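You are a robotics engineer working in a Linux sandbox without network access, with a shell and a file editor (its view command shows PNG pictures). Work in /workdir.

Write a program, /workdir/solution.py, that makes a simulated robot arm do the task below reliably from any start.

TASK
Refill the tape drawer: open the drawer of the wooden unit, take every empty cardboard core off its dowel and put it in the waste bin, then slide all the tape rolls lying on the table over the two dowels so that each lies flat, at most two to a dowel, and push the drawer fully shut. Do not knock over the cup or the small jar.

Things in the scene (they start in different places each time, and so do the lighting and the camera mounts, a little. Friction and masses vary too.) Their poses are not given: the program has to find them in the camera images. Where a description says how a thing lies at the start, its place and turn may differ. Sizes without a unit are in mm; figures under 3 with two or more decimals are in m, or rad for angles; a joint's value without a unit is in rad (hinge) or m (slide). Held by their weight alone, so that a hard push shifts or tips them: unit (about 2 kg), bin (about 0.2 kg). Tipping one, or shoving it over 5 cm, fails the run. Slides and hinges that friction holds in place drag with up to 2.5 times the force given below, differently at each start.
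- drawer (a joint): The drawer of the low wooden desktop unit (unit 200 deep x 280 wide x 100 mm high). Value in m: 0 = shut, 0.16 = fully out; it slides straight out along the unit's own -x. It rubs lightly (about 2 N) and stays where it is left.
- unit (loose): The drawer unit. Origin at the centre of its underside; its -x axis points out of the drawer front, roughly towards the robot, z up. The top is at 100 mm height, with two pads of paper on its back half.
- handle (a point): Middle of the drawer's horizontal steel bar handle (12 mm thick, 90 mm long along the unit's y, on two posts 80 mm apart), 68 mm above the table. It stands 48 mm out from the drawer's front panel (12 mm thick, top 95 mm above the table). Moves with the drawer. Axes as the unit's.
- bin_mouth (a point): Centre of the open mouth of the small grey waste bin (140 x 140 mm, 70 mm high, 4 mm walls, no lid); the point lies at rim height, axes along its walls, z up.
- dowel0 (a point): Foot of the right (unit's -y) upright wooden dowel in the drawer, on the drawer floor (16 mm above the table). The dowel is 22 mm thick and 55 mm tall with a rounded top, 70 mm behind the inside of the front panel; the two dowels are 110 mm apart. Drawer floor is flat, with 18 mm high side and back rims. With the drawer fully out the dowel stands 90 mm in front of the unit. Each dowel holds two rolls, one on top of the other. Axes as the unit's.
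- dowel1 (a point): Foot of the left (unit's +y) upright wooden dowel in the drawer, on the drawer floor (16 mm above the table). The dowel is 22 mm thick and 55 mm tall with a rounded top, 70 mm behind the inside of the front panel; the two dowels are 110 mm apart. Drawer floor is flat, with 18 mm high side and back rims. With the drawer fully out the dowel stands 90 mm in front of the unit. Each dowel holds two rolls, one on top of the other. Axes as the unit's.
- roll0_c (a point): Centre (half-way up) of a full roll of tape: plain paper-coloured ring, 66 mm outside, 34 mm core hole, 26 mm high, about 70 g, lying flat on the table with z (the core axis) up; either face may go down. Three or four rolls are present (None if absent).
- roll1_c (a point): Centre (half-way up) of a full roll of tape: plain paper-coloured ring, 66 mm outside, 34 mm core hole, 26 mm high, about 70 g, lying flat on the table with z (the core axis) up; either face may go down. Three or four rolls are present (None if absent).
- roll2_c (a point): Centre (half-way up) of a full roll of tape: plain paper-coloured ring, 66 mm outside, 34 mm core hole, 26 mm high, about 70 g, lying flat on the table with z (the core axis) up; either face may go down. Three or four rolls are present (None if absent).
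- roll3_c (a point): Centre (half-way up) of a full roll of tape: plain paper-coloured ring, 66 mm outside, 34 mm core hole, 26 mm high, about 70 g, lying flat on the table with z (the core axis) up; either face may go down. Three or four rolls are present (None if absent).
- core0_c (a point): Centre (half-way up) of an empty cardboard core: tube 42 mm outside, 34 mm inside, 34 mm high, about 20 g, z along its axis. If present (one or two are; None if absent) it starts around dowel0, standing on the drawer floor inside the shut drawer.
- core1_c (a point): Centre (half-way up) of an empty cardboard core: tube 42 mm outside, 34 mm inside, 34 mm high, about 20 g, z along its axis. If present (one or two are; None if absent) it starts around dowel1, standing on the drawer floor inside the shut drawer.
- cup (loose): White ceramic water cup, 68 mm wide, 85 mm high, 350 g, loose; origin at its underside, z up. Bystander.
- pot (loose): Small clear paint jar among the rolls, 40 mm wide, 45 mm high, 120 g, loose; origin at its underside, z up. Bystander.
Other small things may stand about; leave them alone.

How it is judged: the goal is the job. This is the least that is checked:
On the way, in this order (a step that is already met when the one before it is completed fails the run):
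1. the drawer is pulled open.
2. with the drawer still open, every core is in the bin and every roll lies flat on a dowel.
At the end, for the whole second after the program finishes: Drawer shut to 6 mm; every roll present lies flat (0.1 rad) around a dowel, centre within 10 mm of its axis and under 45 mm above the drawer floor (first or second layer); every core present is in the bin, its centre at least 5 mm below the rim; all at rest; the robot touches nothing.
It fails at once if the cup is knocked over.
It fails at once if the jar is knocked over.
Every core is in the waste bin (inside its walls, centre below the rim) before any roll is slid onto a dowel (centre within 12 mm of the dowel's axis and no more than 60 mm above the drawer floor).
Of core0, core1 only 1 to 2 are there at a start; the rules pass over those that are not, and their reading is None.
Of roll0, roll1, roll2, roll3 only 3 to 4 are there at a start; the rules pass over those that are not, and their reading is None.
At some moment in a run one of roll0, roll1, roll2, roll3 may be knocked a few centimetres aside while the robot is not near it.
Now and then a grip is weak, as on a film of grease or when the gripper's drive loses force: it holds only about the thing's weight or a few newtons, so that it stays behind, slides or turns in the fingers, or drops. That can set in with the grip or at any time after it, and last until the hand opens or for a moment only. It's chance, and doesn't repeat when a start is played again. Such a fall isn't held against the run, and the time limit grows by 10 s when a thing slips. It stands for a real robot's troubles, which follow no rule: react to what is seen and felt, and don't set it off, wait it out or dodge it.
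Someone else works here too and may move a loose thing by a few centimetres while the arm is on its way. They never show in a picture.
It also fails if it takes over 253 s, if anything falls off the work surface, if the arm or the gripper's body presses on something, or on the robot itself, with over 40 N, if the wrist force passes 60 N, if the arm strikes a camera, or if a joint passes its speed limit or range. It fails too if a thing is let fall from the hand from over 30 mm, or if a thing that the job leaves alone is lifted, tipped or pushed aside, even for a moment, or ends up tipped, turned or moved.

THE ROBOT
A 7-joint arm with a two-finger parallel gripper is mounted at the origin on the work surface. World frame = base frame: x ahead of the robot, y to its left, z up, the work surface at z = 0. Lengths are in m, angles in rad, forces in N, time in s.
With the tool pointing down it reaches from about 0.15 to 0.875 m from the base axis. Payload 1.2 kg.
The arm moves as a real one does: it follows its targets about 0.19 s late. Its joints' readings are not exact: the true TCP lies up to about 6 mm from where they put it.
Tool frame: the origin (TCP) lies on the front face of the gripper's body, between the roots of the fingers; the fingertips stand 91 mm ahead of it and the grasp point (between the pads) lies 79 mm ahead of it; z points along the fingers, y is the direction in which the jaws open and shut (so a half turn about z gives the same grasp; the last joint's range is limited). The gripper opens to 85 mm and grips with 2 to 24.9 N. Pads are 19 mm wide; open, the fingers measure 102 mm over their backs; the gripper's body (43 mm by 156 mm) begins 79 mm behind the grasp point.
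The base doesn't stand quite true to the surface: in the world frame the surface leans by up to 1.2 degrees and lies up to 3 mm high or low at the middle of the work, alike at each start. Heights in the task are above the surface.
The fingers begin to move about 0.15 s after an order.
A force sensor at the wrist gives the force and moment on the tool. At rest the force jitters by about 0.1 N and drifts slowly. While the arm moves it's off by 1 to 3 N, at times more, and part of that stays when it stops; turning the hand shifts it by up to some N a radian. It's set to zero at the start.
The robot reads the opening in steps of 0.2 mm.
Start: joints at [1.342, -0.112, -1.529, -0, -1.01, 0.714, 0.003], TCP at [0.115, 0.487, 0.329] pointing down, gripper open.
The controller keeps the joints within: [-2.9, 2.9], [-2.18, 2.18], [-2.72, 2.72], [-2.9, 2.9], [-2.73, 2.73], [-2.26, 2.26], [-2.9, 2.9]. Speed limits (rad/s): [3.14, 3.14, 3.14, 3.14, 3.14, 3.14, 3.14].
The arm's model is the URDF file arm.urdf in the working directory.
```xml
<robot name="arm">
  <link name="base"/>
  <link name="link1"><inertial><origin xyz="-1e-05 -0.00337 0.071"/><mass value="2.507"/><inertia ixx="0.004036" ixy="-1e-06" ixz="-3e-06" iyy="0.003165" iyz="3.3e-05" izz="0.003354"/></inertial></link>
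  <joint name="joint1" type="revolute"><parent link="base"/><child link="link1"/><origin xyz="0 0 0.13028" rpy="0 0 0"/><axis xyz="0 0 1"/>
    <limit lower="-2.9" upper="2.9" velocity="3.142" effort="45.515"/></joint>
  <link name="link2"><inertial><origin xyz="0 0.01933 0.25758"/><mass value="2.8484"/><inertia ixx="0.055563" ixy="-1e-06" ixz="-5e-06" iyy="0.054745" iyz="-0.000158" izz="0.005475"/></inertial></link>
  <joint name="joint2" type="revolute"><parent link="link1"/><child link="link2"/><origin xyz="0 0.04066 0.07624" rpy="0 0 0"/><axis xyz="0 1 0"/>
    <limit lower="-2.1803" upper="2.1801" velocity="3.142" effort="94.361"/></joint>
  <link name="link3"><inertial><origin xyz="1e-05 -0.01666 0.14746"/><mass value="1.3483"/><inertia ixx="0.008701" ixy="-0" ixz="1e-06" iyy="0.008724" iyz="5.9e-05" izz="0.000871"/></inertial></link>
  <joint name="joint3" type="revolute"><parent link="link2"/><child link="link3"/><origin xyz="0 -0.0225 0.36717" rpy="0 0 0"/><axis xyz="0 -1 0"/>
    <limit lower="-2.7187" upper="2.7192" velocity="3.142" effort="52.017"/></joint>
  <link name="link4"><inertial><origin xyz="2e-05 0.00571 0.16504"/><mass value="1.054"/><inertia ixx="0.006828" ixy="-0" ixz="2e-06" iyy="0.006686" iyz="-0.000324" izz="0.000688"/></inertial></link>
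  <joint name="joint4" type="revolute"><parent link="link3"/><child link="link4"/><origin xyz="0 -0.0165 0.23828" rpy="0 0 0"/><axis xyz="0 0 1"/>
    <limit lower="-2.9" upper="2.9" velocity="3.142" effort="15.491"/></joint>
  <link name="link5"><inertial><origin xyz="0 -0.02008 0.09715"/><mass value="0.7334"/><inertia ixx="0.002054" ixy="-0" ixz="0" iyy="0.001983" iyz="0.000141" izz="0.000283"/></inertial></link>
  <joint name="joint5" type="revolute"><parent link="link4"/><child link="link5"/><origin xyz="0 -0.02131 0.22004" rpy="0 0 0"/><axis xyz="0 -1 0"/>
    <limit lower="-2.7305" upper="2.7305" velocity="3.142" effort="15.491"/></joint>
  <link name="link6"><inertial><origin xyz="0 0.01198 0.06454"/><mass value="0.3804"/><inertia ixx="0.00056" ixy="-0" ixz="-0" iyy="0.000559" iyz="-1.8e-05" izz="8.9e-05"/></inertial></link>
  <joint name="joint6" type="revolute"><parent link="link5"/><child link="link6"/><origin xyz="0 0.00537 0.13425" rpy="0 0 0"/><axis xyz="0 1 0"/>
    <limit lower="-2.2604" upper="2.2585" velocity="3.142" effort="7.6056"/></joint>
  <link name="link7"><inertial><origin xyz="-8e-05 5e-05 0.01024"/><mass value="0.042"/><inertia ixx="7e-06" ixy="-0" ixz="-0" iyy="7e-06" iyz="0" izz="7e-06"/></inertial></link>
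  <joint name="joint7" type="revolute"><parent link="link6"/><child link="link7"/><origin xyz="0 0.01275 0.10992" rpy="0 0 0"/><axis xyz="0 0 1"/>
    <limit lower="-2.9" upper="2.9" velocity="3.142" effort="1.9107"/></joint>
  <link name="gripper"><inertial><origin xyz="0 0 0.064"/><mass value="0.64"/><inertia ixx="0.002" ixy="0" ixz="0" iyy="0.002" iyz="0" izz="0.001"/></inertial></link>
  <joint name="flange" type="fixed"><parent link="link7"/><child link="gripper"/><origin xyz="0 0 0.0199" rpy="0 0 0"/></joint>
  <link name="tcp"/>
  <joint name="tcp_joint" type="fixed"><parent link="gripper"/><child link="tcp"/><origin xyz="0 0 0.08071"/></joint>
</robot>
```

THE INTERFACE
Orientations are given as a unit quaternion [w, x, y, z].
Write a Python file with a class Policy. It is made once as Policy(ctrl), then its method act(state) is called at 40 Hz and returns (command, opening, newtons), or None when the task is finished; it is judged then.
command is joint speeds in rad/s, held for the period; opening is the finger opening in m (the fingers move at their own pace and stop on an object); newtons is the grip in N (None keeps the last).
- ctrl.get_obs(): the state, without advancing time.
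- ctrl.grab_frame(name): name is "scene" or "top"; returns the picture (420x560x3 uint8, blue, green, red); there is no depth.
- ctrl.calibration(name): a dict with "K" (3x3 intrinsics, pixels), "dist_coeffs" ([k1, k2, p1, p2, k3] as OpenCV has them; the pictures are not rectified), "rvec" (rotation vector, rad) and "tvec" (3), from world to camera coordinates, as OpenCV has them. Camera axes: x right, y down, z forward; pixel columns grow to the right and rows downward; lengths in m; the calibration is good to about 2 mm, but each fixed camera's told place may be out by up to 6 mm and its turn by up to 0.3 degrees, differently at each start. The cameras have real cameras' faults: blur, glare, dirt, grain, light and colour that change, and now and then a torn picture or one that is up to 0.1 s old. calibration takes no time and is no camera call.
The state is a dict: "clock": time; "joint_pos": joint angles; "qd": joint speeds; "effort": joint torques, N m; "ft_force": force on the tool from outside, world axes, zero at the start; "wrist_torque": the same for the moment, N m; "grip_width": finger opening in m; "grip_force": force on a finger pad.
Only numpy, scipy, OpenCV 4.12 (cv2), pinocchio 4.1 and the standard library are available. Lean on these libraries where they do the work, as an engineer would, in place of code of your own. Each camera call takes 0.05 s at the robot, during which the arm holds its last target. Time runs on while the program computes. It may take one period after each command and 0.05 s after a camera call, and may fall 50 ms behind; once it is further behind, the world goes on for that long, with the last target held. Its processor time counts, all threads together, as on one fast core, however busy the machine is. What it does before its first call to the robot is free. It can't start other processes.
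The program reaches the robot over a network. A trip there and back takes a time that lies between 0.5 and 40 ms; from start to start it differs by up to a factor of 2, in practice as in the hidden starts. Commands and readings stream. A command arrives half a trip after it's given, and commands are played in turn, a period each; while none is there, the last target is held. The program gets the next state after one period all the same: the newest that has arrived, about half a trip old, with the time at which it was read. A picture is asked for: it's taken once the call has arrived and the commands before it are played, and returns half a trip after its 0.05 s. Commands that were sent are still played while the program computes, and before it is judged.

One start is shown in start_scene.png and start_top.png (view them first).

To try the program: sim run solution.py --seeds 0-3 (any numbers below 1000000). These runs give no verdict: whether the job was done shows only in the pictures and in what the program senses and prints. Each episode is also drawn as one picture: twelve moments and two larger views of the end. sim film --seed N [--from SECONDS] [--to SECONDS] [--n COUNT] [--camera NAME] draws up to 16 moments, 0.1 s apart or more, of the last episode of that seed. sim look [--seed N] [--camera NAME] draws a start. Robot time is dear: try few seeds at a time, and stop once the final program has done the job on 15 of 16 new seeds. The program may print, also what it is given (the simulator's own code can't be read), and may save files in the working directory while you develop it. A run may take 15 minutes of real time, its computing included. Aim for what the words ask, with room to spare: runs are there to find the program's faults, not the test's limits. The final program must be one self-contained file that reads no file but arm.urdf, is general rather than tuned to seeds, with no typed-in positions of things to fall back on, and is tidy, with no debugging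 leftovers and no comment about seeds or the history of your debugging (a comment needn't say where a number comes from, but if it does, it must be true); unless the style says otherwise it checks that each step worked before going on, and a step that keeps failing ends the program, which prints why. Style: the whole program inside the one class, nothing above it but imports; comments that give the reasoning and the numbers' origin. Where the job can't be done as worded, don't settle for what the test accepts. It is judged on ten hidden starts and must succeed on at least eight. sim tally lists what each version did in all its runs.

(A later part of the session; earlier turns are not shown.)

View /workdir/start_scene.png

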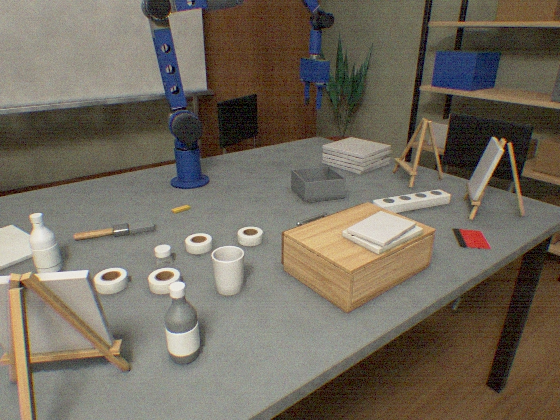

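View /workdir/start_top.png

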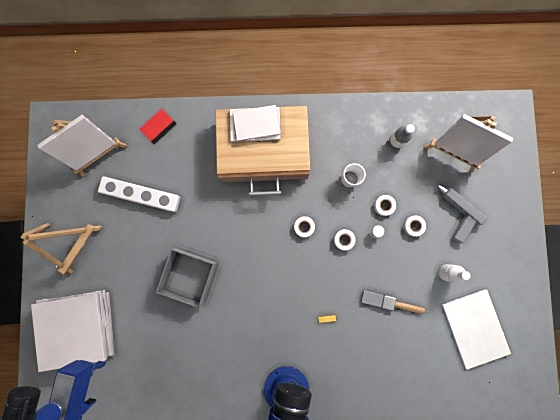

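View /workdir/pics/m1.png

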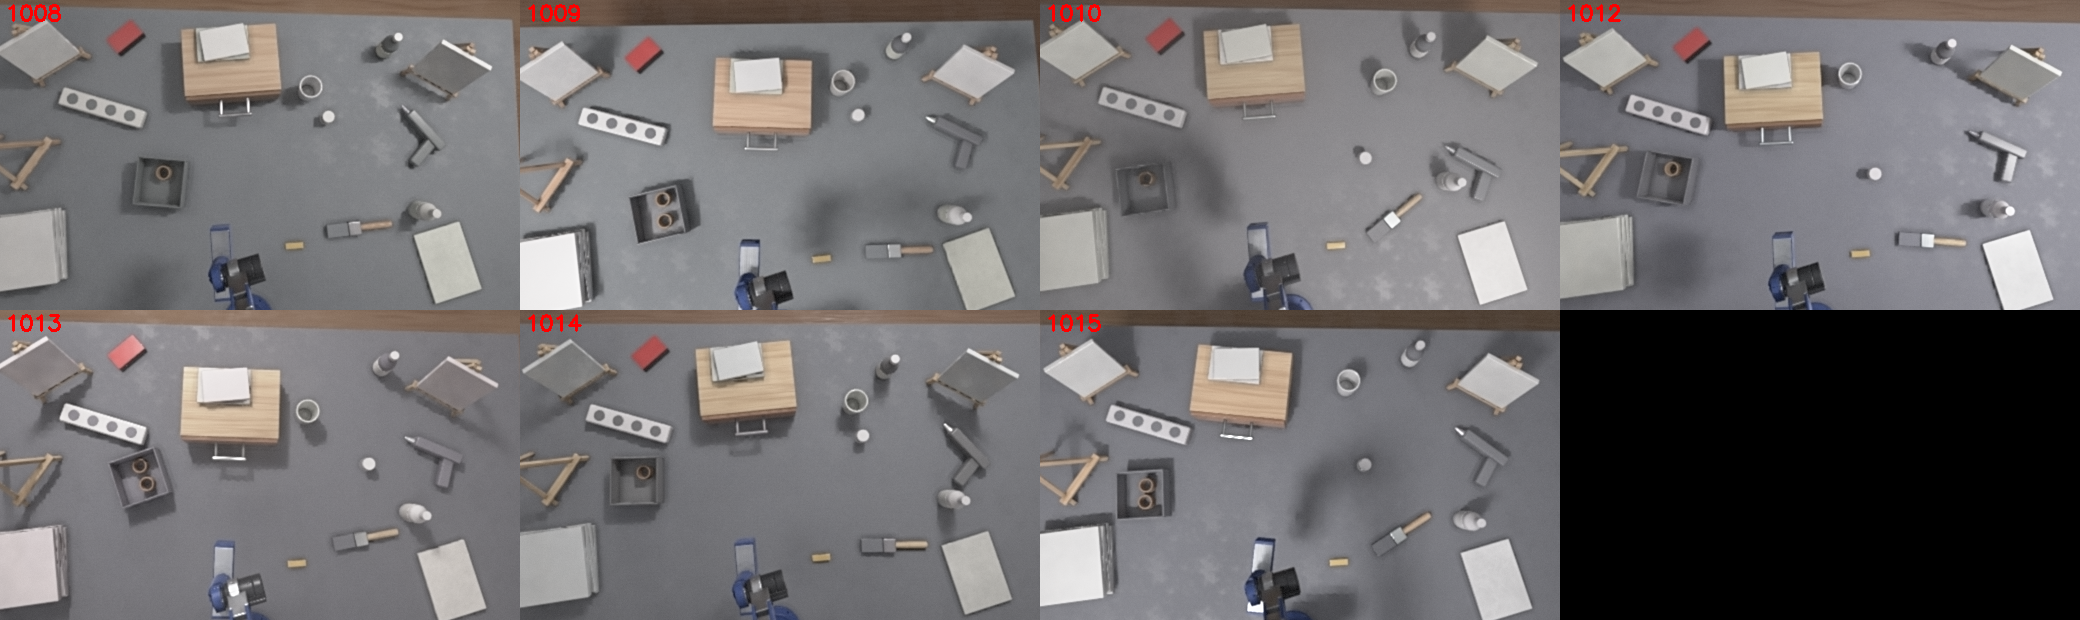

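View /workdir/pics/look_105.png

```bash
cd /workdir && sed -n 540,800p solution.py
```

```bash
cd /workdir && sed -n 800,1100p solution.py; cat dev/wrap.txt; cat dev/grab.py; ls data | wc -l
```

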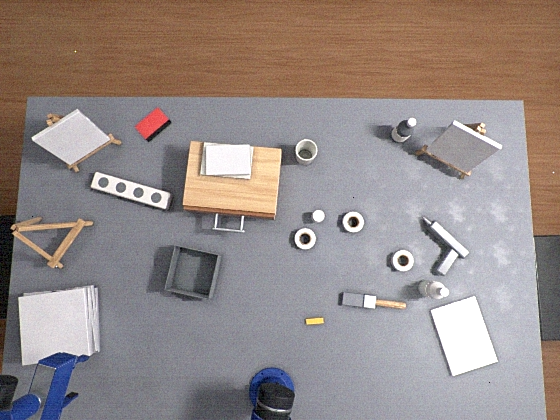

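```text

    def turned_unit(self, angle):
        pivot = self.unit[:2] + self.PIVOT * self.heading(self.unit[2])
        return np.r_[pivot - self.PIVOT * self.heading(self.unit[2] + angle), self.unit[2] + angle]

    def needed_turn(self):
        """The least turn of the unit that lets the drawer out; the most, 0.3 rad, shifts its centre by 18 mm."""
        things = self.bystanders(("cup", "jar"))
        angles = np.array(sorted(np.arange(-30, 31) / 100, key=abs))
        gaps = np.array([(self.sweep_gap(self.turned_unit(a), things[:, :2]) - things[:, 2]).min() for a in angles])
        if gaps.max() < 0:
            raise self.Stuck("something that must be left alone stands in the drawer's way")
        return 0.0 if gaps[0] > min(0.001, gaps.max() / 2) else angles[np.argmax(np.minimum(gaps, 0.006))]

    def free_spot(self):
        """The nearest bare piece of table on which a roll is in nothing's way and can be gripped again."""
        spots = np.array(list(itertools.product(np.arange(0.32, 0.68, 0.015), np.arange(-0.36, 0.36, 0.015))))
        things = self.obstacles()
        room = (np.linalg.norm(spots[:, None] - things[:, :2], axis=2) - things[:, 2]).min(1)
        room = np.minimum(room, self.sweep_gap(self.unit, spots))
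        disc = np.concatenate([r * self.heading(np.linspace(0, 2 * np.pi, 30)).T for r in np.arange(0.01, 0.07, 0.01)])
        ground = (spots[:, None] + disc) @ np.eye(2, 3)
        clutter = sum(self.sample(cam.busy, self.project(cam, ground)).mean(1) for cam in self.cams)
        cost = np.linalg.norm(spots - self.pose[:2], axis=1) + clutter + 10 * np.maximum(0.08 - room, 0)
        return spots[cost.argmin()]

    def best_jaws(self, xy, z, but=None):
        """The jaw direction that leaves the hand most room, fingertips at height z, and that room."""
        things = self.obstacles(but)
        yaws = np.radians(np.arange(0, 180, 4))
        along = np.abs((things[:, :2] - xy) @ self.heading(yaws))
        across = np.abs((things[:, :2] - xy) @ self.heading(yaws + np.pi / 2))
        room = np.full(len(yaws), np.inf)
        # Two boxes (half length, half width, underside): the fingers with all that lies between them, and
        # the body with the finger slides that hang about 10 mm below it.
        half = self.opening / 2
        for length, width, underside in ((half + 0.009, 0.010, z), (0.078, 0.022, z + self.TIP - 0.01)):
            gap = np.hypot(np.maximum(along - length, 0), np.maximum(across - width, 0))
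            room = np.minimum(room, np.maximum(gap - things[:, 2:3], 2 * (underside - things[:, 3:])).min(0))
        # Unnamed small things show as edges where the fingers would land.
        patch = np.array(list(itertools.product(half + np.arange(0.003, 0.019, 0.003),
                                                np.arange(-0.015, 0.016, 0.003), [z + 0.01])))
        landings = np.array([np.vstack([self.placed([*xy, yaw + side], patch) for side in (0, np.pi)]) for yaw in yaws])
        merit = np.tanh(room / 0.025) - 0.8 * self.sample(self.top.busy, self.project(self.top, landings)).mean(1)
        for place, yaw in self.failed_grasps:
            if np.linalg.norm(place - xy) < 0.02:
                merit -= 0.5 * np.cos(yaws - yaw) ** 8
        return yaws[merit.argmax()], room[merit.argmax()]

    def route(self, goal):
        """A via point and height for a load: short, and not over the cup or the jar, which a drop could upset."""
        start = self.pose[:2]
        vias = (start + goal) / 2 + np.array(list(itertools.product(np.linspace(-0.2, 0.2, 17), repeat=2)))
        vias = vias[np.linalg.norm(vias, axis=1) > 0.25]
        u = np.linspace(0, 1, 16)[:, None, None]
        paths = np.concatenate([start + u * (vias - start), vias + u * (goal - vias)])
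        cost = np.ones(paths.shape[:2])
        for stand in self.stands:
            cost += 12 * np.clip((0.11 - np.linalg.norm(paths - stand.xy, axis=2)) / 0.06, 0, 1)
        for x, y, radius, _ in self.obstacles():
            cost = np.maximum(cost, 3.0 * (np.hypot(paths[..., 0] - x, paths[..., 1] - y) < radius + 0.035))
        best = np.argmin((np.linalg.norm(np.diff(paths, axis=0), axis=2) * cost[1:]).sum(0))
        near_bottle = any(np.linalg.norm(paths[:, best] - s.xy, axis=1).min() < 0.095
                          for s in self.stands if s.kind == "bottle")
        return vias[best], self.HIGH if near_bottle else self.LOW

    # ------------------------------------------------------------------------------------------ motion

    def hand(self, q):
        pin.framesForwardKinematics(self.model, self.data, np.array(q))
        return self.data.oMf[self.tcp].copy()

    def measured(self):
        return self.hand(self.state["joint_pos"]).act(np.array([0, 0, self.TIP])) - self.offset

    def attitude(self):
        c, s = self.heading(self.pose[3])
        return np.array([[-s, c, 0], [c, s, 0], [0, 0, -1]])

    def tick(self):
        """One period: steers the joint targets to self.pose, and notices a load that has slipped out."""
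        R = self.attitude()
        goal = self.pose[:3] + self.offset - self.TIP * R[:, 2]
        q = self.q + 0.01 * (self.START - self.q) * [0, 1, 1, 1, 1, 1, 0]  # the spare joint keeps the start's posture
        for _ in range(3):
            J = pin.computeFrameJacobian(self.model, self.data, q, self.tcp, pin.LOCAL_WORLD_ALIGNED)
            hand = self.hand(q)
            error = np.r_[goal - hand.translation, pin.log3(R @ hand.rotation.T)]
            q = q + J.T @ np.linalg.solve(J @ J.T + 1e-5 * np.eye(6), error)
        q = np.clip(q, self.model.lowerPositionLimit + 0.05, self.model.upperPositionLimit - 0.05)
        speeds = (q - self.q) / self.DT
        speeds /= max(1.0, np.abs(speeds).max() / 2.3)  # three quarters of the joints' limit
        self.q = self.q + speeds * self.DT
        yield speeds, self.opening, self.newtons
        if self.holding and self.state["grip_width"] < 0.024:  # narrower than a roll or core lying any way
            self.holding, self.upset = False, True
            self.opening = 0.06  # or the jaws might clamp a dowel and lift the unit by it
            self.say("the load has slipped out of the hand")

    def wait(self, seconds):
        for _ in range(round(seconds / self.DT)):
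            yield from self.tick()

    def settle(self):
        for _ in range(round(0.8 / self.DT)):
            if np.linalg.norm(self.measured() - self.pose[:3]) < 0.0015:
                break
            yield from self.tick()

    def move(self, *waypoints, speed=0.35):
        """Straight lines through poses, with starts, corners and stops smoothed over 0.4 s."""
        points = np.array([self.pose, *waypoints])
        legs = np.diff(points, axis=0)
        spans = np.maximum(np.linalg.norm(legs[:, :3], axis=1) / speed, np.abs(legs[:, 3]) / 1.3)
        times = np.r_[0, np.cumsum(spans + 1e-6)]
        if times[-1] < 0.002:
            return
        window = np.hanning(16)
        clock = np.arange(-15 * self.DT, times[-1] + 16 * self.DT, self.DT)
        track = [np.convolve(np.interp(clock, times, axis), window / window.sum(), "valid") for axis in points.T]
        for pose in np.transpose(track):
            self.pose = pose
            yield from self.tick()

    def lift(self, z, speed=0.25):
        yield from self.move([*self.pose[:2], z, self.pose[3]], speed=speed)

    def nearest_yaw(self, xy, yaw):
        """Of the half turns that give the same grasp, the nearest that keeps the last joint well in range."""
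        options = yaw + np.pi * np.arange(-3, 4)
        options = options[np.abs(np.arctan2(xy[1], xy[0]) + np.pi / 2 - options) < 2.4]
        return options[np.argmin(np.abs(options - self.pose[3]))]

    def fly(self, xy, yaw, z):
        if self.pose[2] < self.LOW - 0.001:
            yield from self.lift(z)
        yield from self.move([*xy, z, self.nearest_yaw(xy, yaw)])

    def hover(self, target):
        """Flies over target() = (xy, jaw direction), and follows it if a last look shows that it has moved."""
        for _ in range(self.TRIES):
            xy, yaw = target()
            yield from self.fly(xy, yaw, self.LOW)
            yield from self.look()
            if np.linalg.norm(target()[0] - xy) < 0.005:
                break
        yield from self.fly(*target(), self.LOW)

    def carry(self, xy, yaw, speed):
        via, z = self.route(xy)
        yield from self.lift(z, speed=0.12)
        yield from self.wait(0.2)  # the arm's lag, or it would cut the corner next to a neighbour
        if self.holding:
            yaw = self.nearest_yaw(xy, yaw)
            yield from self.move([*via, z, (yaw + self.pose[3]) / 2], [*xy, self.LOW, yaw], speed=speed)

    def tare(self):
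        """The force reading drifts with every move, so it is zeroed before and after a free descent."""
        self.zero = np.zeros(3)
        for _ in range(4):
            yield from self.tick()
            self.zero += np.array(self.state["ft_force"]) / 4

    def force(self):
        return self.state["ft_force"] - self.zero

    def feel(self, *stages, limit=3.0):
        """Moves straight up or down through (height, speed) stages; stops and returns True on touching something.

        The arm lags its target and presses with about 2 N per mm of overshoot, so stages that expect contact are slow.
        """
        yield from self.settle()
        yield from self.tare()
        sign = np.sign(stages[-1][0] - self.pose[2])
        ends = sign * np.maximum.accumulate(sign * np.array([self.pose[2]] + [z for z, _ in stages]))
        times = np.r_[0, np.cumsum(np.abs(np.diff(ends)) / [speed for _, speed in stages])]
        for t in np.arange(self.DT, times[-1] + 0.3, self.DT):
            self.pose[2] = np.interp(t, times, ends)
            yield from self.tick()
            if -sign * self.force()[2] > limit:
                self.pose[2] = self.measured()[2]
                return True
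        yield from self.tare()
        return False

    # ---------------------------------------------------------------------------------------- grasping

    def release(self, width):
        self.holding, self.opening, self.newtons = False, width, 10.0
        for _ in range(round(1.2 / self.DT)):
            yield from self.tick()
            if self.state["grip_width"] > width - 0.002:
                break

    def pinch(self):
        """Closes on part of the drawer and lets that centre the hand; returns the width.

        About 3 N sideways turns the unit, so the jaws close slowly, with the least grip, while the arm gives way.
        """
        axis = np.r_[self.heading(self.pose[3]), 0]
        self.opening, self.newtons = self.state["grip_width"], 2.0
        calm = 0
        for _ in range(round(6.0 / self.DT)):
            push = self.force() @ axis
            if abs(push) < 0.7:
                self.opening = max(self.opening - 0.025 * self.DT, 0.0)
            if abs(push) > 0.4:
                self.pose[:3] += axis * np.clip(push, -3, 3) * 0.003 * self.DT
            stalled = self.opening < max(self.state["grip_width"] - 0.008, 0.001)
            calm = calm + 1 if stalled and abs(push) < 0.6 else 0
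            if calm > 5:
                break
            yield from self.tick()
        self.opening = 0.0
        self.pose[:3] += axis * ((self.measured() - self.pose[:3]) @ axis) / 2
        return self.state["grip_width"]

    def correct(self, felt, seen, yaw):
        """Shifts the offset along one direction so that felt and seen places agree; False if it is too much."""
        shift = self.heading(yaw) * ((felt - seen) @ self.heading(yaw))
        if np.linalg.norm(self.offset[:2] + shift) > 0.02:  # more than the stated errors of arm and camera together
            return False
        self.offset[:2] += shift
        self.pose[:2] -= shift
        return True

    def straddle(self, ground, height):
        """Lowers the open jaws around a thing, finding the leaning ground by touch; False if they cannot get there."""
        for _ in range(3):
            moment = np.array(self.state["wrist_torque"])
            touched = yield from self.feel((ground + height + 0.025, 0.09), (ground + 0.012, 0.05),
                                           (ground - 0.012, 0.025))
            z = self.pose[2] if touched else ground
            if z > ground + height + 0.012:
                return False
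            jaws = self.heading(self.pose[3])
            side = np.sign((self.state["wrist_torque"] - moment)[:2] @ [jaws[1], -jaws[0]])
            yield from self.lift(z + 0.012)  # the joints stick, and would not follow a step of only GRIP_Z
            yield from self.wait(0.2)
            if z < ground + 0.014:
                yield from self.lift(z + self.GRIP_Z)
                yield from self.wait(0.3)
                return True
            # A finger has landed on the thing; the moment tells which, and the hand steps that way.
            yield from self.move(self.pose + np.r_[0.006 * side * jaws, 0, 0])
            yield from self.settle()
        return False

    def grasp(self, ground, height, widths, newtons):
        """Grips the thing below the hand, firmly once the width shows that it is the thing; False if that fails."""
        if (yield from self.straddle(ground, height)):
            wide, self.opening, self.newtons = self.opening, 0.0, 5.0
            yield from self.wait(0.25)
            readings = []
            while len(readings) < 5 or (np.ptp(readings[-5:]) > 0.0005 and len(readings) < 60):
                readings.append(self.state["grip_width"])
                yield from self.tick()
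            if widths[0] < readings[-1] < widths[1]:
                self.newtons, self.holding = newtons, True
                yield from self.wait(0.2)
                return True
```

```text
                return True
            yield from self.release(wide)
        self.say("missed the grasp")
        self.failed_grasps.append((self.pose[:2].copy(), self.pose[3]))
        return False

    # -------------------------------------------------------------------------------------- the drawer

    def take_bar(self):
        """Pinches the handle's bar; False if it is not there."""
        self.opening = 0.044  # puts the far finger midway between the bar and the panel
        yield from self.hover(lambda: (self.on_drawer(self.BAR_X, 0), self.unit[2]))
        blocked = yield from self.feel((0.09, 0.1), (self.BAR_Z - 0.011, 0.05))
        if not blocked and abs((yield from self.pinch()) - self.BAR_D) < 0.004:
            return True
        self.say("missed the handle")
        yield from self.release(0.04)
        return False

    def slide_drawer(self, goal):
        """Slides the drawer to goal by the bar; False if it meets more than its own drag of at most 5 N.

        The unit itself slides at little over 5 N, and at less if the hand lifts it. So the bar is only hooked,
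        and the finger slides down it as it goes: its friction then presses the unit onto the table.
        """
        self.opening, self.newtons = self.BAR_D + 0.003, 24.0
        yield from self.wait(0.3)
        axis = np.sign(self.travel - goal) * self.heading(self.unit[2])
        start = self.pose.copy()
        for done in np.arange(0, abs(self.travel - goal) + 0.0025, 0.055 * self.DT):
            self.pose = start + np.r_[done * axis, -0.06 * done, 0]
            yield from self.tick()
            if -self.force()[:2] @ axis > 9.0:
                self.pose[:2] = self.measured()[:2]
                return False
        yield from self.wait(0.5)
        return True

    def turn_unit(self, angle):
        """Drags the bar sideways, along the arc on which the unit turns of itself."""
        self.newtons = 15.0
        bar = [self.BAR_X - self.travel, 0, 0]
        arc = [self.pose + np.r_[self.placed(self.turned_unit(a), bar) - self.placed(self.unit, bar), a]
               for a in np.linspace(0, angle, 5)[1:]]
        yield from self.move(*arc, speed=0.025)
        yield from self.wait(0.5)

    def open_drawer(self):
        """Clears the drawer's way and pulls it fully out. The bar, felt and then seen, gives the offset along it."""
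        origin, blocks = self.unit[:2], 0
        for _ in range(3 * self.TRIES):
            shut = self.travel < 0.02
            angle = self.needed_turn() if shut else 0.0
            in_way = [r for r in self.rolls
                      if shut and self.sweep_gap(self.turned_unit(angle), r.xy) < self.ROLL_D / 2 + 0.006]
            felt = None
            if shut and self.upset and self.rolls_missing():
                yield from self.topple()
            elif in_way:
                self.say("moving a roll out of the drawer's way")
                if (yield from self.pick_roll(in_way)):
                    yield from self.put_down()
            elif (yield from self.take_bar()):
                if angle:
                    self.say(f"turning the unit by {angle:.2f} rad, so that its drawer clears what is in the way")
                    yield from self.turn_unit(angle)
                else:
                    blocks += not (yield from self.slide_drawer(self.STROKE))
                    if abs((yield from self.pinch()) - self.BAR_D) < 0.002:
                        felt = self.measured()[:2]
                yield from self.release(0.04)
            yield from self.survey()
            if (self.travel > self.STROKE - 0.01 and felt is not None
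                    and self.correct(felt, self.on_drawer(self.BAR_X, 0), self.unit[2])):
                self.say(f"the drawer is {1000 * self.travel:.0f} mm open")
                return
            if blocks > 1 or np.linalg.norm(self.unit[:2] - origin) > 0.06:
                break
        raise self.Stuck("the drawer does not open")

    def shut_drawer(self):
        for _ in range(self.TRIES):
            if (yield from self.take_bar()):
                yield from self.slide_drawer(-0.003)  # the arm yields about this much against the stop
                yield from self.release(0.04)
            yield from self.survey()
            if self.travel < 0.0025:
                self.say("the drawer is shut")
                return
        raise self.Stuck("the drawer does not shut")

    # --------------------------------------------------------------------------------------- the cores

    def bin_spot(self):
        """One place for each core, side by side, with the jaws square to the bin's walls."""
        yaw = self.bin[2] + np.pi / 2 * np.round((self.unit[2] + np.pi / 2 - self.bin[2]) / (np.pi / 2))
        return self.bin[:2] + self.heading(yaw + np.pi / 2) * (0.026 if self.binned else -0.026), yaw

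    def bin_core(self):
        """Carries the core to the bin and lets go just above its floor; returns where, or None if it is lost."""
        yield from self.carry(*self.bin_spot(), speed=0.12)  # slowly, so that a dropped core does not roll far
        for _ in range(self.TRIES):
            if not self.holding:
                return None
            yield from self.look()
            self.track_bin(0.25)
            yield from self.fly(*self.bin_spot(), self.LOW)
            yield from self.feel((0.095, 0.08), (0.020, 0.06), limit=2.5)
            if self.holding and self.pose[2] < 0.06:  # below the rim
                yield from self.release(self.state["grip_width"] + 0.014)
                return self.pose[:2].copy()
            yield from self.lift(self.LOW)
        raise self.Stuck("the core does not go into the bin")

    def dispose(self, k):
        """Takes the pinched core off dowel k and sees it into the bin; False if it seems to have stayed behind."""
        before = self.last_view
        self.newtons, self.holding = 20.0, True
        yield from self.wait(0.2)
        if (yield from self.feel((0.09, 0.05), limit=6.0)):  # caught on the dowel
            yield from self.release(0.076)
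        for _ in range(self.TRIES + 1):
            let_go = (yield from self.bin_core()) if self.holding else None
            yield from self.survey()
            # A core raises red against blue by 0.1 to 0.4; an unchanged table stays below 0.05.
            xy, _, rise = self.newcomer(before, white=False)
            if (let_go is not None and self.in_bin(let_go)) or (rise > 0.08 and self.in_bin(xy)):
                return True
            if rise <= 0.08 or np.linalg.norm(xy - self.dowel(k)) < 0.02:
                return False
            self.say("fetching the fallen core")
            self.opening = 0.07
            yield from self.fly(xy, self.best_jaws(xy, self.ground(xy))[0], self.HIGH)
            yield from self.grasp(self.ground(xy), self.CORE_D, (0.03, 0.056), 20.0)  # by its ends, side or corners
        raise self.Stuck("a fallen core cannot be got into the bin")

    def clear_dowel(self, k):
        """Works on a dowel until the jaws feel it bare, which also gives the offset across the drawer."""
        unaccounted = False
        for _ in range(self.TRIES + 1):
            self.opening = 0.076  # wider would bring the outer finger over the drawer's rim
            yield from self.hover(lambda: (self.dowel(k), self.unit[2] + np.pi / 2))
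            blocked = yield from self.feel((0.08, 0.1), (self.FLOOR + 0.011, 0.05))
            width = 0.0 if blocked else (yield from self.pinch())
            if abs(width - self.CORE_D) < 0.005:
                unaccounted = not (yield from self.dispose(k))
                if not unaccounted:
                    self.binned += 1
                    self.say(f"the core from dowel {k} is in the bin")
                continue
            bare = abs(width - self.DOWEL_D) < 0.003
            if bare:
                yield from self.look()  # the pinch may have turned the unit a little
                bare = self.correct(self.measured()[:2], self.dowel(k), self.unit[2] + np.pi / 2)
            yield from self.release(0.05 if bare else 0.076)
            if bare and unaccounted:
                raise self.Stuck("a core has fallen and is not to be seen")
            if bare:
                return
            yield from self.survey()
        raise self.Stuck(f"dowel {k} does not come bare")

    # --------------------------------------------------------------------------------------- the rolls

    def pick_roll(self, rolls):
        """Grips the roll with most room about it, which makes room for the others; False if that fails."""
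        self.opening = 0.085
        plans = [(roll, *self.best_jaws(roll.xy, roll.z, but=roll)) for roll in rolls]
        roll, yaw, _ = max(plans, key=lambda plan: plan[2])
        yield from self.fly(roll.xy, yaw, max(self.HIGH, roll.z + 0.1))
        before = np.array([s.xy for s in self.stands] + [self.unit[:2]])
        yield from self.look()
        moved = np.abs(before - ([s.xy for s in self.stands] + [self.unit[:2]])).max() > 0.006
        moved |= any(min(np.linalg.norm(new.xy - old.xy) for old in self.rolls) > 0.005
                     for new in self.find_rolls(roll.xy - 0.14, roll.xy + 0.14, least=0.66))
        # Twice running, it is rather the arm's shadow than another shift, and the descent is guarded anyway.
        self.replanned = moved and not self.replanned
        if self.replanned:
            self.say("something has moved; looking again")
            return False
        self.rolls = [r for r in self.rolls if r is not roll]
        return (yield from self.grasp(roll.z, self.ROLL_H, (self.ROLL_D - 0.004, self.ROLL_D + 0.006), 24.0))

    def put_down(self):
        """Lays the gripped roll on a bare piece of table."""
        yield from self.carry(self.free_spot(), self.pose[3], speed=0.2)
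        if self.holding:
            yield from self.feel((0.05, 0.08), (0.015, 0.05), (-0.015, 0.025))
            yield from self.release(0.085)

    def thread_roll(self, k):
        """Slides the gripped roll down dowel k until it rests; False if it is lost or will not go."""
        yield from self.carry(self.dowel(k), self.unit[2] + np.pi / 2, speed=0.2)
        if not self.holding:
            return False
        yield from self.look()
        aim = np.array([self.DOWEL_X - self.offset_in_hand(), self.DOWEL_Y[k]])
        top = self.DOWEL_TOP + self.GRIP_Z
        seat = self.FLOOR + self.stack[k] * self.ROLL_H + self.GRIP_Z
        # If it lands on the dowel's top, search in steps of about the play, mostly across the jaws.
        for shift in np.array([(0, 0), (-7, 0), (7, 0), (0, 7), (0, -7), (-13, 0), (13, 0)]) / 1000:
            if not self.holding:
                break
            xy = self.on_drawer(*(aim + shift))
            yield from self.move([*xy, self.pose[2], self.nearest_yaw(xy, self.unit[2] + np.pi / 2)])
            yield from self.feel((top + 0.012, 0.08), (top - 0.012, 0.03), (seat + 0.008, 0.06),
                                 (seat - 0.018, 0.025), limit=4.0)
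            if self.holding and self.pose[2] < top - 0.012:
                yield from self.release(0.077)
                return True
            yield from self.lift(self.pose[2] + 0.01)
        return False

    def layers_felt(self, k):
        """Presses both fingertips on whatever is around a dowel, which seats a hung roll and tells the height."""
        self.opening = 0.042
        yield from self.fly(self.dowel(k), self.unit[2] + np.pi / 2, self.LOW)
        yield from self.feel((0.105, 0.08), (self.FLOOR - 0.01, 0.035), limit=5.0)
        return int(np.clip(round((self.pose[2] - self.FLOOR) / self.ROLL_H), 0, 2))

    def topple(self):
        """Pushes over a roll that has landed on its edge, towards the side with more room."""
        xy, tread, rise = self.newcomer(self.full_view, white=True)
        if rise < 0.08:
            raise self.Stuck("a roll has fallen and is not to be seen")
        self.say("pushing over a roll that stands on its edge")
        ground = self.ground(xy)
        xy = self.along_ray(self.top, xy, 0.035, ground + 0.045)
        things = self.obstacles()
        push = max((self.heading(tread + turn) for turn in (-np.pi / 2, np.pi / 2)),
                   key=lambda d: (np.linalg.norm(things[:, :2] - (xy + 0.05 * d), axis=1) - things[:, 2]).min())
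        self.opening = 0.0
        yield from self.fly(xy - 0.035 * push, tread + np.pi / 2, self.HIGH)
        if not (yield from self.feel((ground + 0.09, 0.08), (ground + 0.05, 0.05))):
            yield from self.move(self.pose + np.r_[0.05 * push, 0, 0], speed=0.06)
            yield from self.wait(0.4)

    def load_rolls(self):
        """Fills the dowels in turn, the far one first, and checks the stacks in the pictures after each roll."""
        overruled = [None, None]
        for _ in range(self.count + 3 * self.TRIES):
            yield from self.survey()
            seen = [self.layers_seen(k) for k in range(2)]
            odd = [k for k in range(2) if seen[k] not in (self.stack[k], overruled[k])]
            if odd:  # touch decides, and the same picture is not doubted twice
                for k in odd:
                    self.stack[k], overruled[k] = (yield from self.layers_felt(k)), seen[k]
                    self.say(f"felt {self.stack[k]} on dowel {k}")
            elif sum(self.stack) == 4 or not (self.rolls or self.rolls_missing()):
                return
            elif not self.rolls:
                if self.upset:
                    yield from self.topple()
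            elif (yield from self.pick_roll(self.rolls)):
                k = int(self.stack[1] <= self.stack[0])
                if (yield from self.thread_roll(k)):
                    self.stack[k] += 1
                    self.say(f"a roll is on dowel {k}")
                elif self.holding:
                    self.say("the roll does not go on; laying it down to grip it anew")
                    self.upset = True
                    yield from self.put_down()
        raise self.Stuck(f"only {sum(self.stack)} of {self.count} rolls are on the dowels")

    def job(self):
        self.first_look()
        self.say(f"{len(self.rolls)} rolls on the table")
        yield from self.open_drawer()
        for k in range(2):
            yield from self.clear_dowel(k)
        yield from self.load_rolls()
        yield from self.shut_drawer()
        self.say(f"done: {self.binned} in the bin, {sum(self.stack)} on the dowels")

import pickle, time, os
Base = Policy
class Rec:
    def __init__(s, c): s.c=c; s.frames=[]
    def calibration(s,n): return s.c.calibration(n)
    def get_obs(s): return s.c.get_obs()
    def grab_frame(s,n):
        f=s.c.grab_frame(n); s.frames.append((n,f)); return f
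class Policy(Base):
    def __init__(s, ctrl):
        s.rec=Rec(ctrl); s.log=[]; s.shots=[]; np.set_printoptions(precision=4,suppress=True); super().__init__(s.rec)
    def shoot(s):
        s.rec.frames=[]; super().shoot()
        F=[f for _,f in s.rec.frames]; med=lambda a,b,c: np.maximum(np.minimum(a,b),np.minimum(np.maximum(a,b),c))
        s.shots.append(dict(st=s.state,frames=[('top',med(*F[:3]))]*3+[('scene',med(*F[3:]))]*3,unit=getattr(s,'unit',None),travel=s.travel,P=[c.P for c in s.cams],stack=list(s.stack),offset=s.offset.copy(),holding=s.holding))
    def correct(s,*a):
        r=super().correct(*a); s.say('  offset '+str((s.offset*1000).round(1))+' unit '+str(s.unit)); return r
    def feel(s,*a,**k):
        r=yield from super().feel(*a,**k)
        if r and (s.holding or s.pose[2]>.008): s.say('   touch z %.4f F %s'%(s.pose[2],s.force().round(1)))
        return r
    def offset_in_hand(s):
        r=super().offset_in_hand(); s.say('   in hand %.1f'%(r*1e3)); return r
    def grasp(s,*a):
        s.say('   grasp %s room %.3f'%(s.pose,s.best_jaws(s.pose[:2],a[0])[1])); return (yield from super().grasp(*a))
    def slide_drawer(s,g):
        n=len(s.log); r=yield from super().slide_drawer(g); F=np.array([l[3] for l in s.log[n+30:]]).reshape(-1,3)-s.zero
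        if len(F): s.say('   slide %s drag %s max %.1f'%(r,np.median(F,0).round(1),abs(F[:,0]).max()))
        return r
    def shut_drawer(s):
        yield from super().shut_drawer(); s.say('   travel %.1f unit %s'%(s.travel*1e3,s.unit))
    def act(s, st):
        try: r=super().act(st)
        except Exception:
            import traceback; print(traceback.format_exc()); r=None
        if st['clock']>245 or (len(s.log)>400 and np.ptp([l[1] for l in s.log[-300::20]],axis=0).max()<1e-4): r=None; print('STALL')
        if hasattr(s,'pose'): s.log.append((st['clock'],s.pose.copy(),s.measured(),st['ft_force'],st['wrist_torque'],st['grip_width'],st['grip_force'],st['joint_pos'],s.opening))
        if r is None:
            f='data/r_%d.pkl'%(time.time()*1e6); pickle.dump((s.log,s.shots[:1]+s.shots[1:][-40:],{n:s.ctrl.calibration(n) for n in ('top','scene')}),open(f,'wb')); print('FILE',f)
        return r
import numpy as np, pickle, time, os
class Policy:
    def __init__(s, ctrl):
        s.c=ctrl; s.n=0
    def act(s, st):
        d={'st':st}
        for n in ('top','scene'):
            d[n+'_cal']=s.c.calibration(n)
            d[n]=[s.c.grab_frame(n) for i in range(3)]
        f='data/g_%d.pkl'%(time.time()*1e6)
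        print('FILE',f)
        pickle.dump(d,open(f,'wb'))
        return None
44
```

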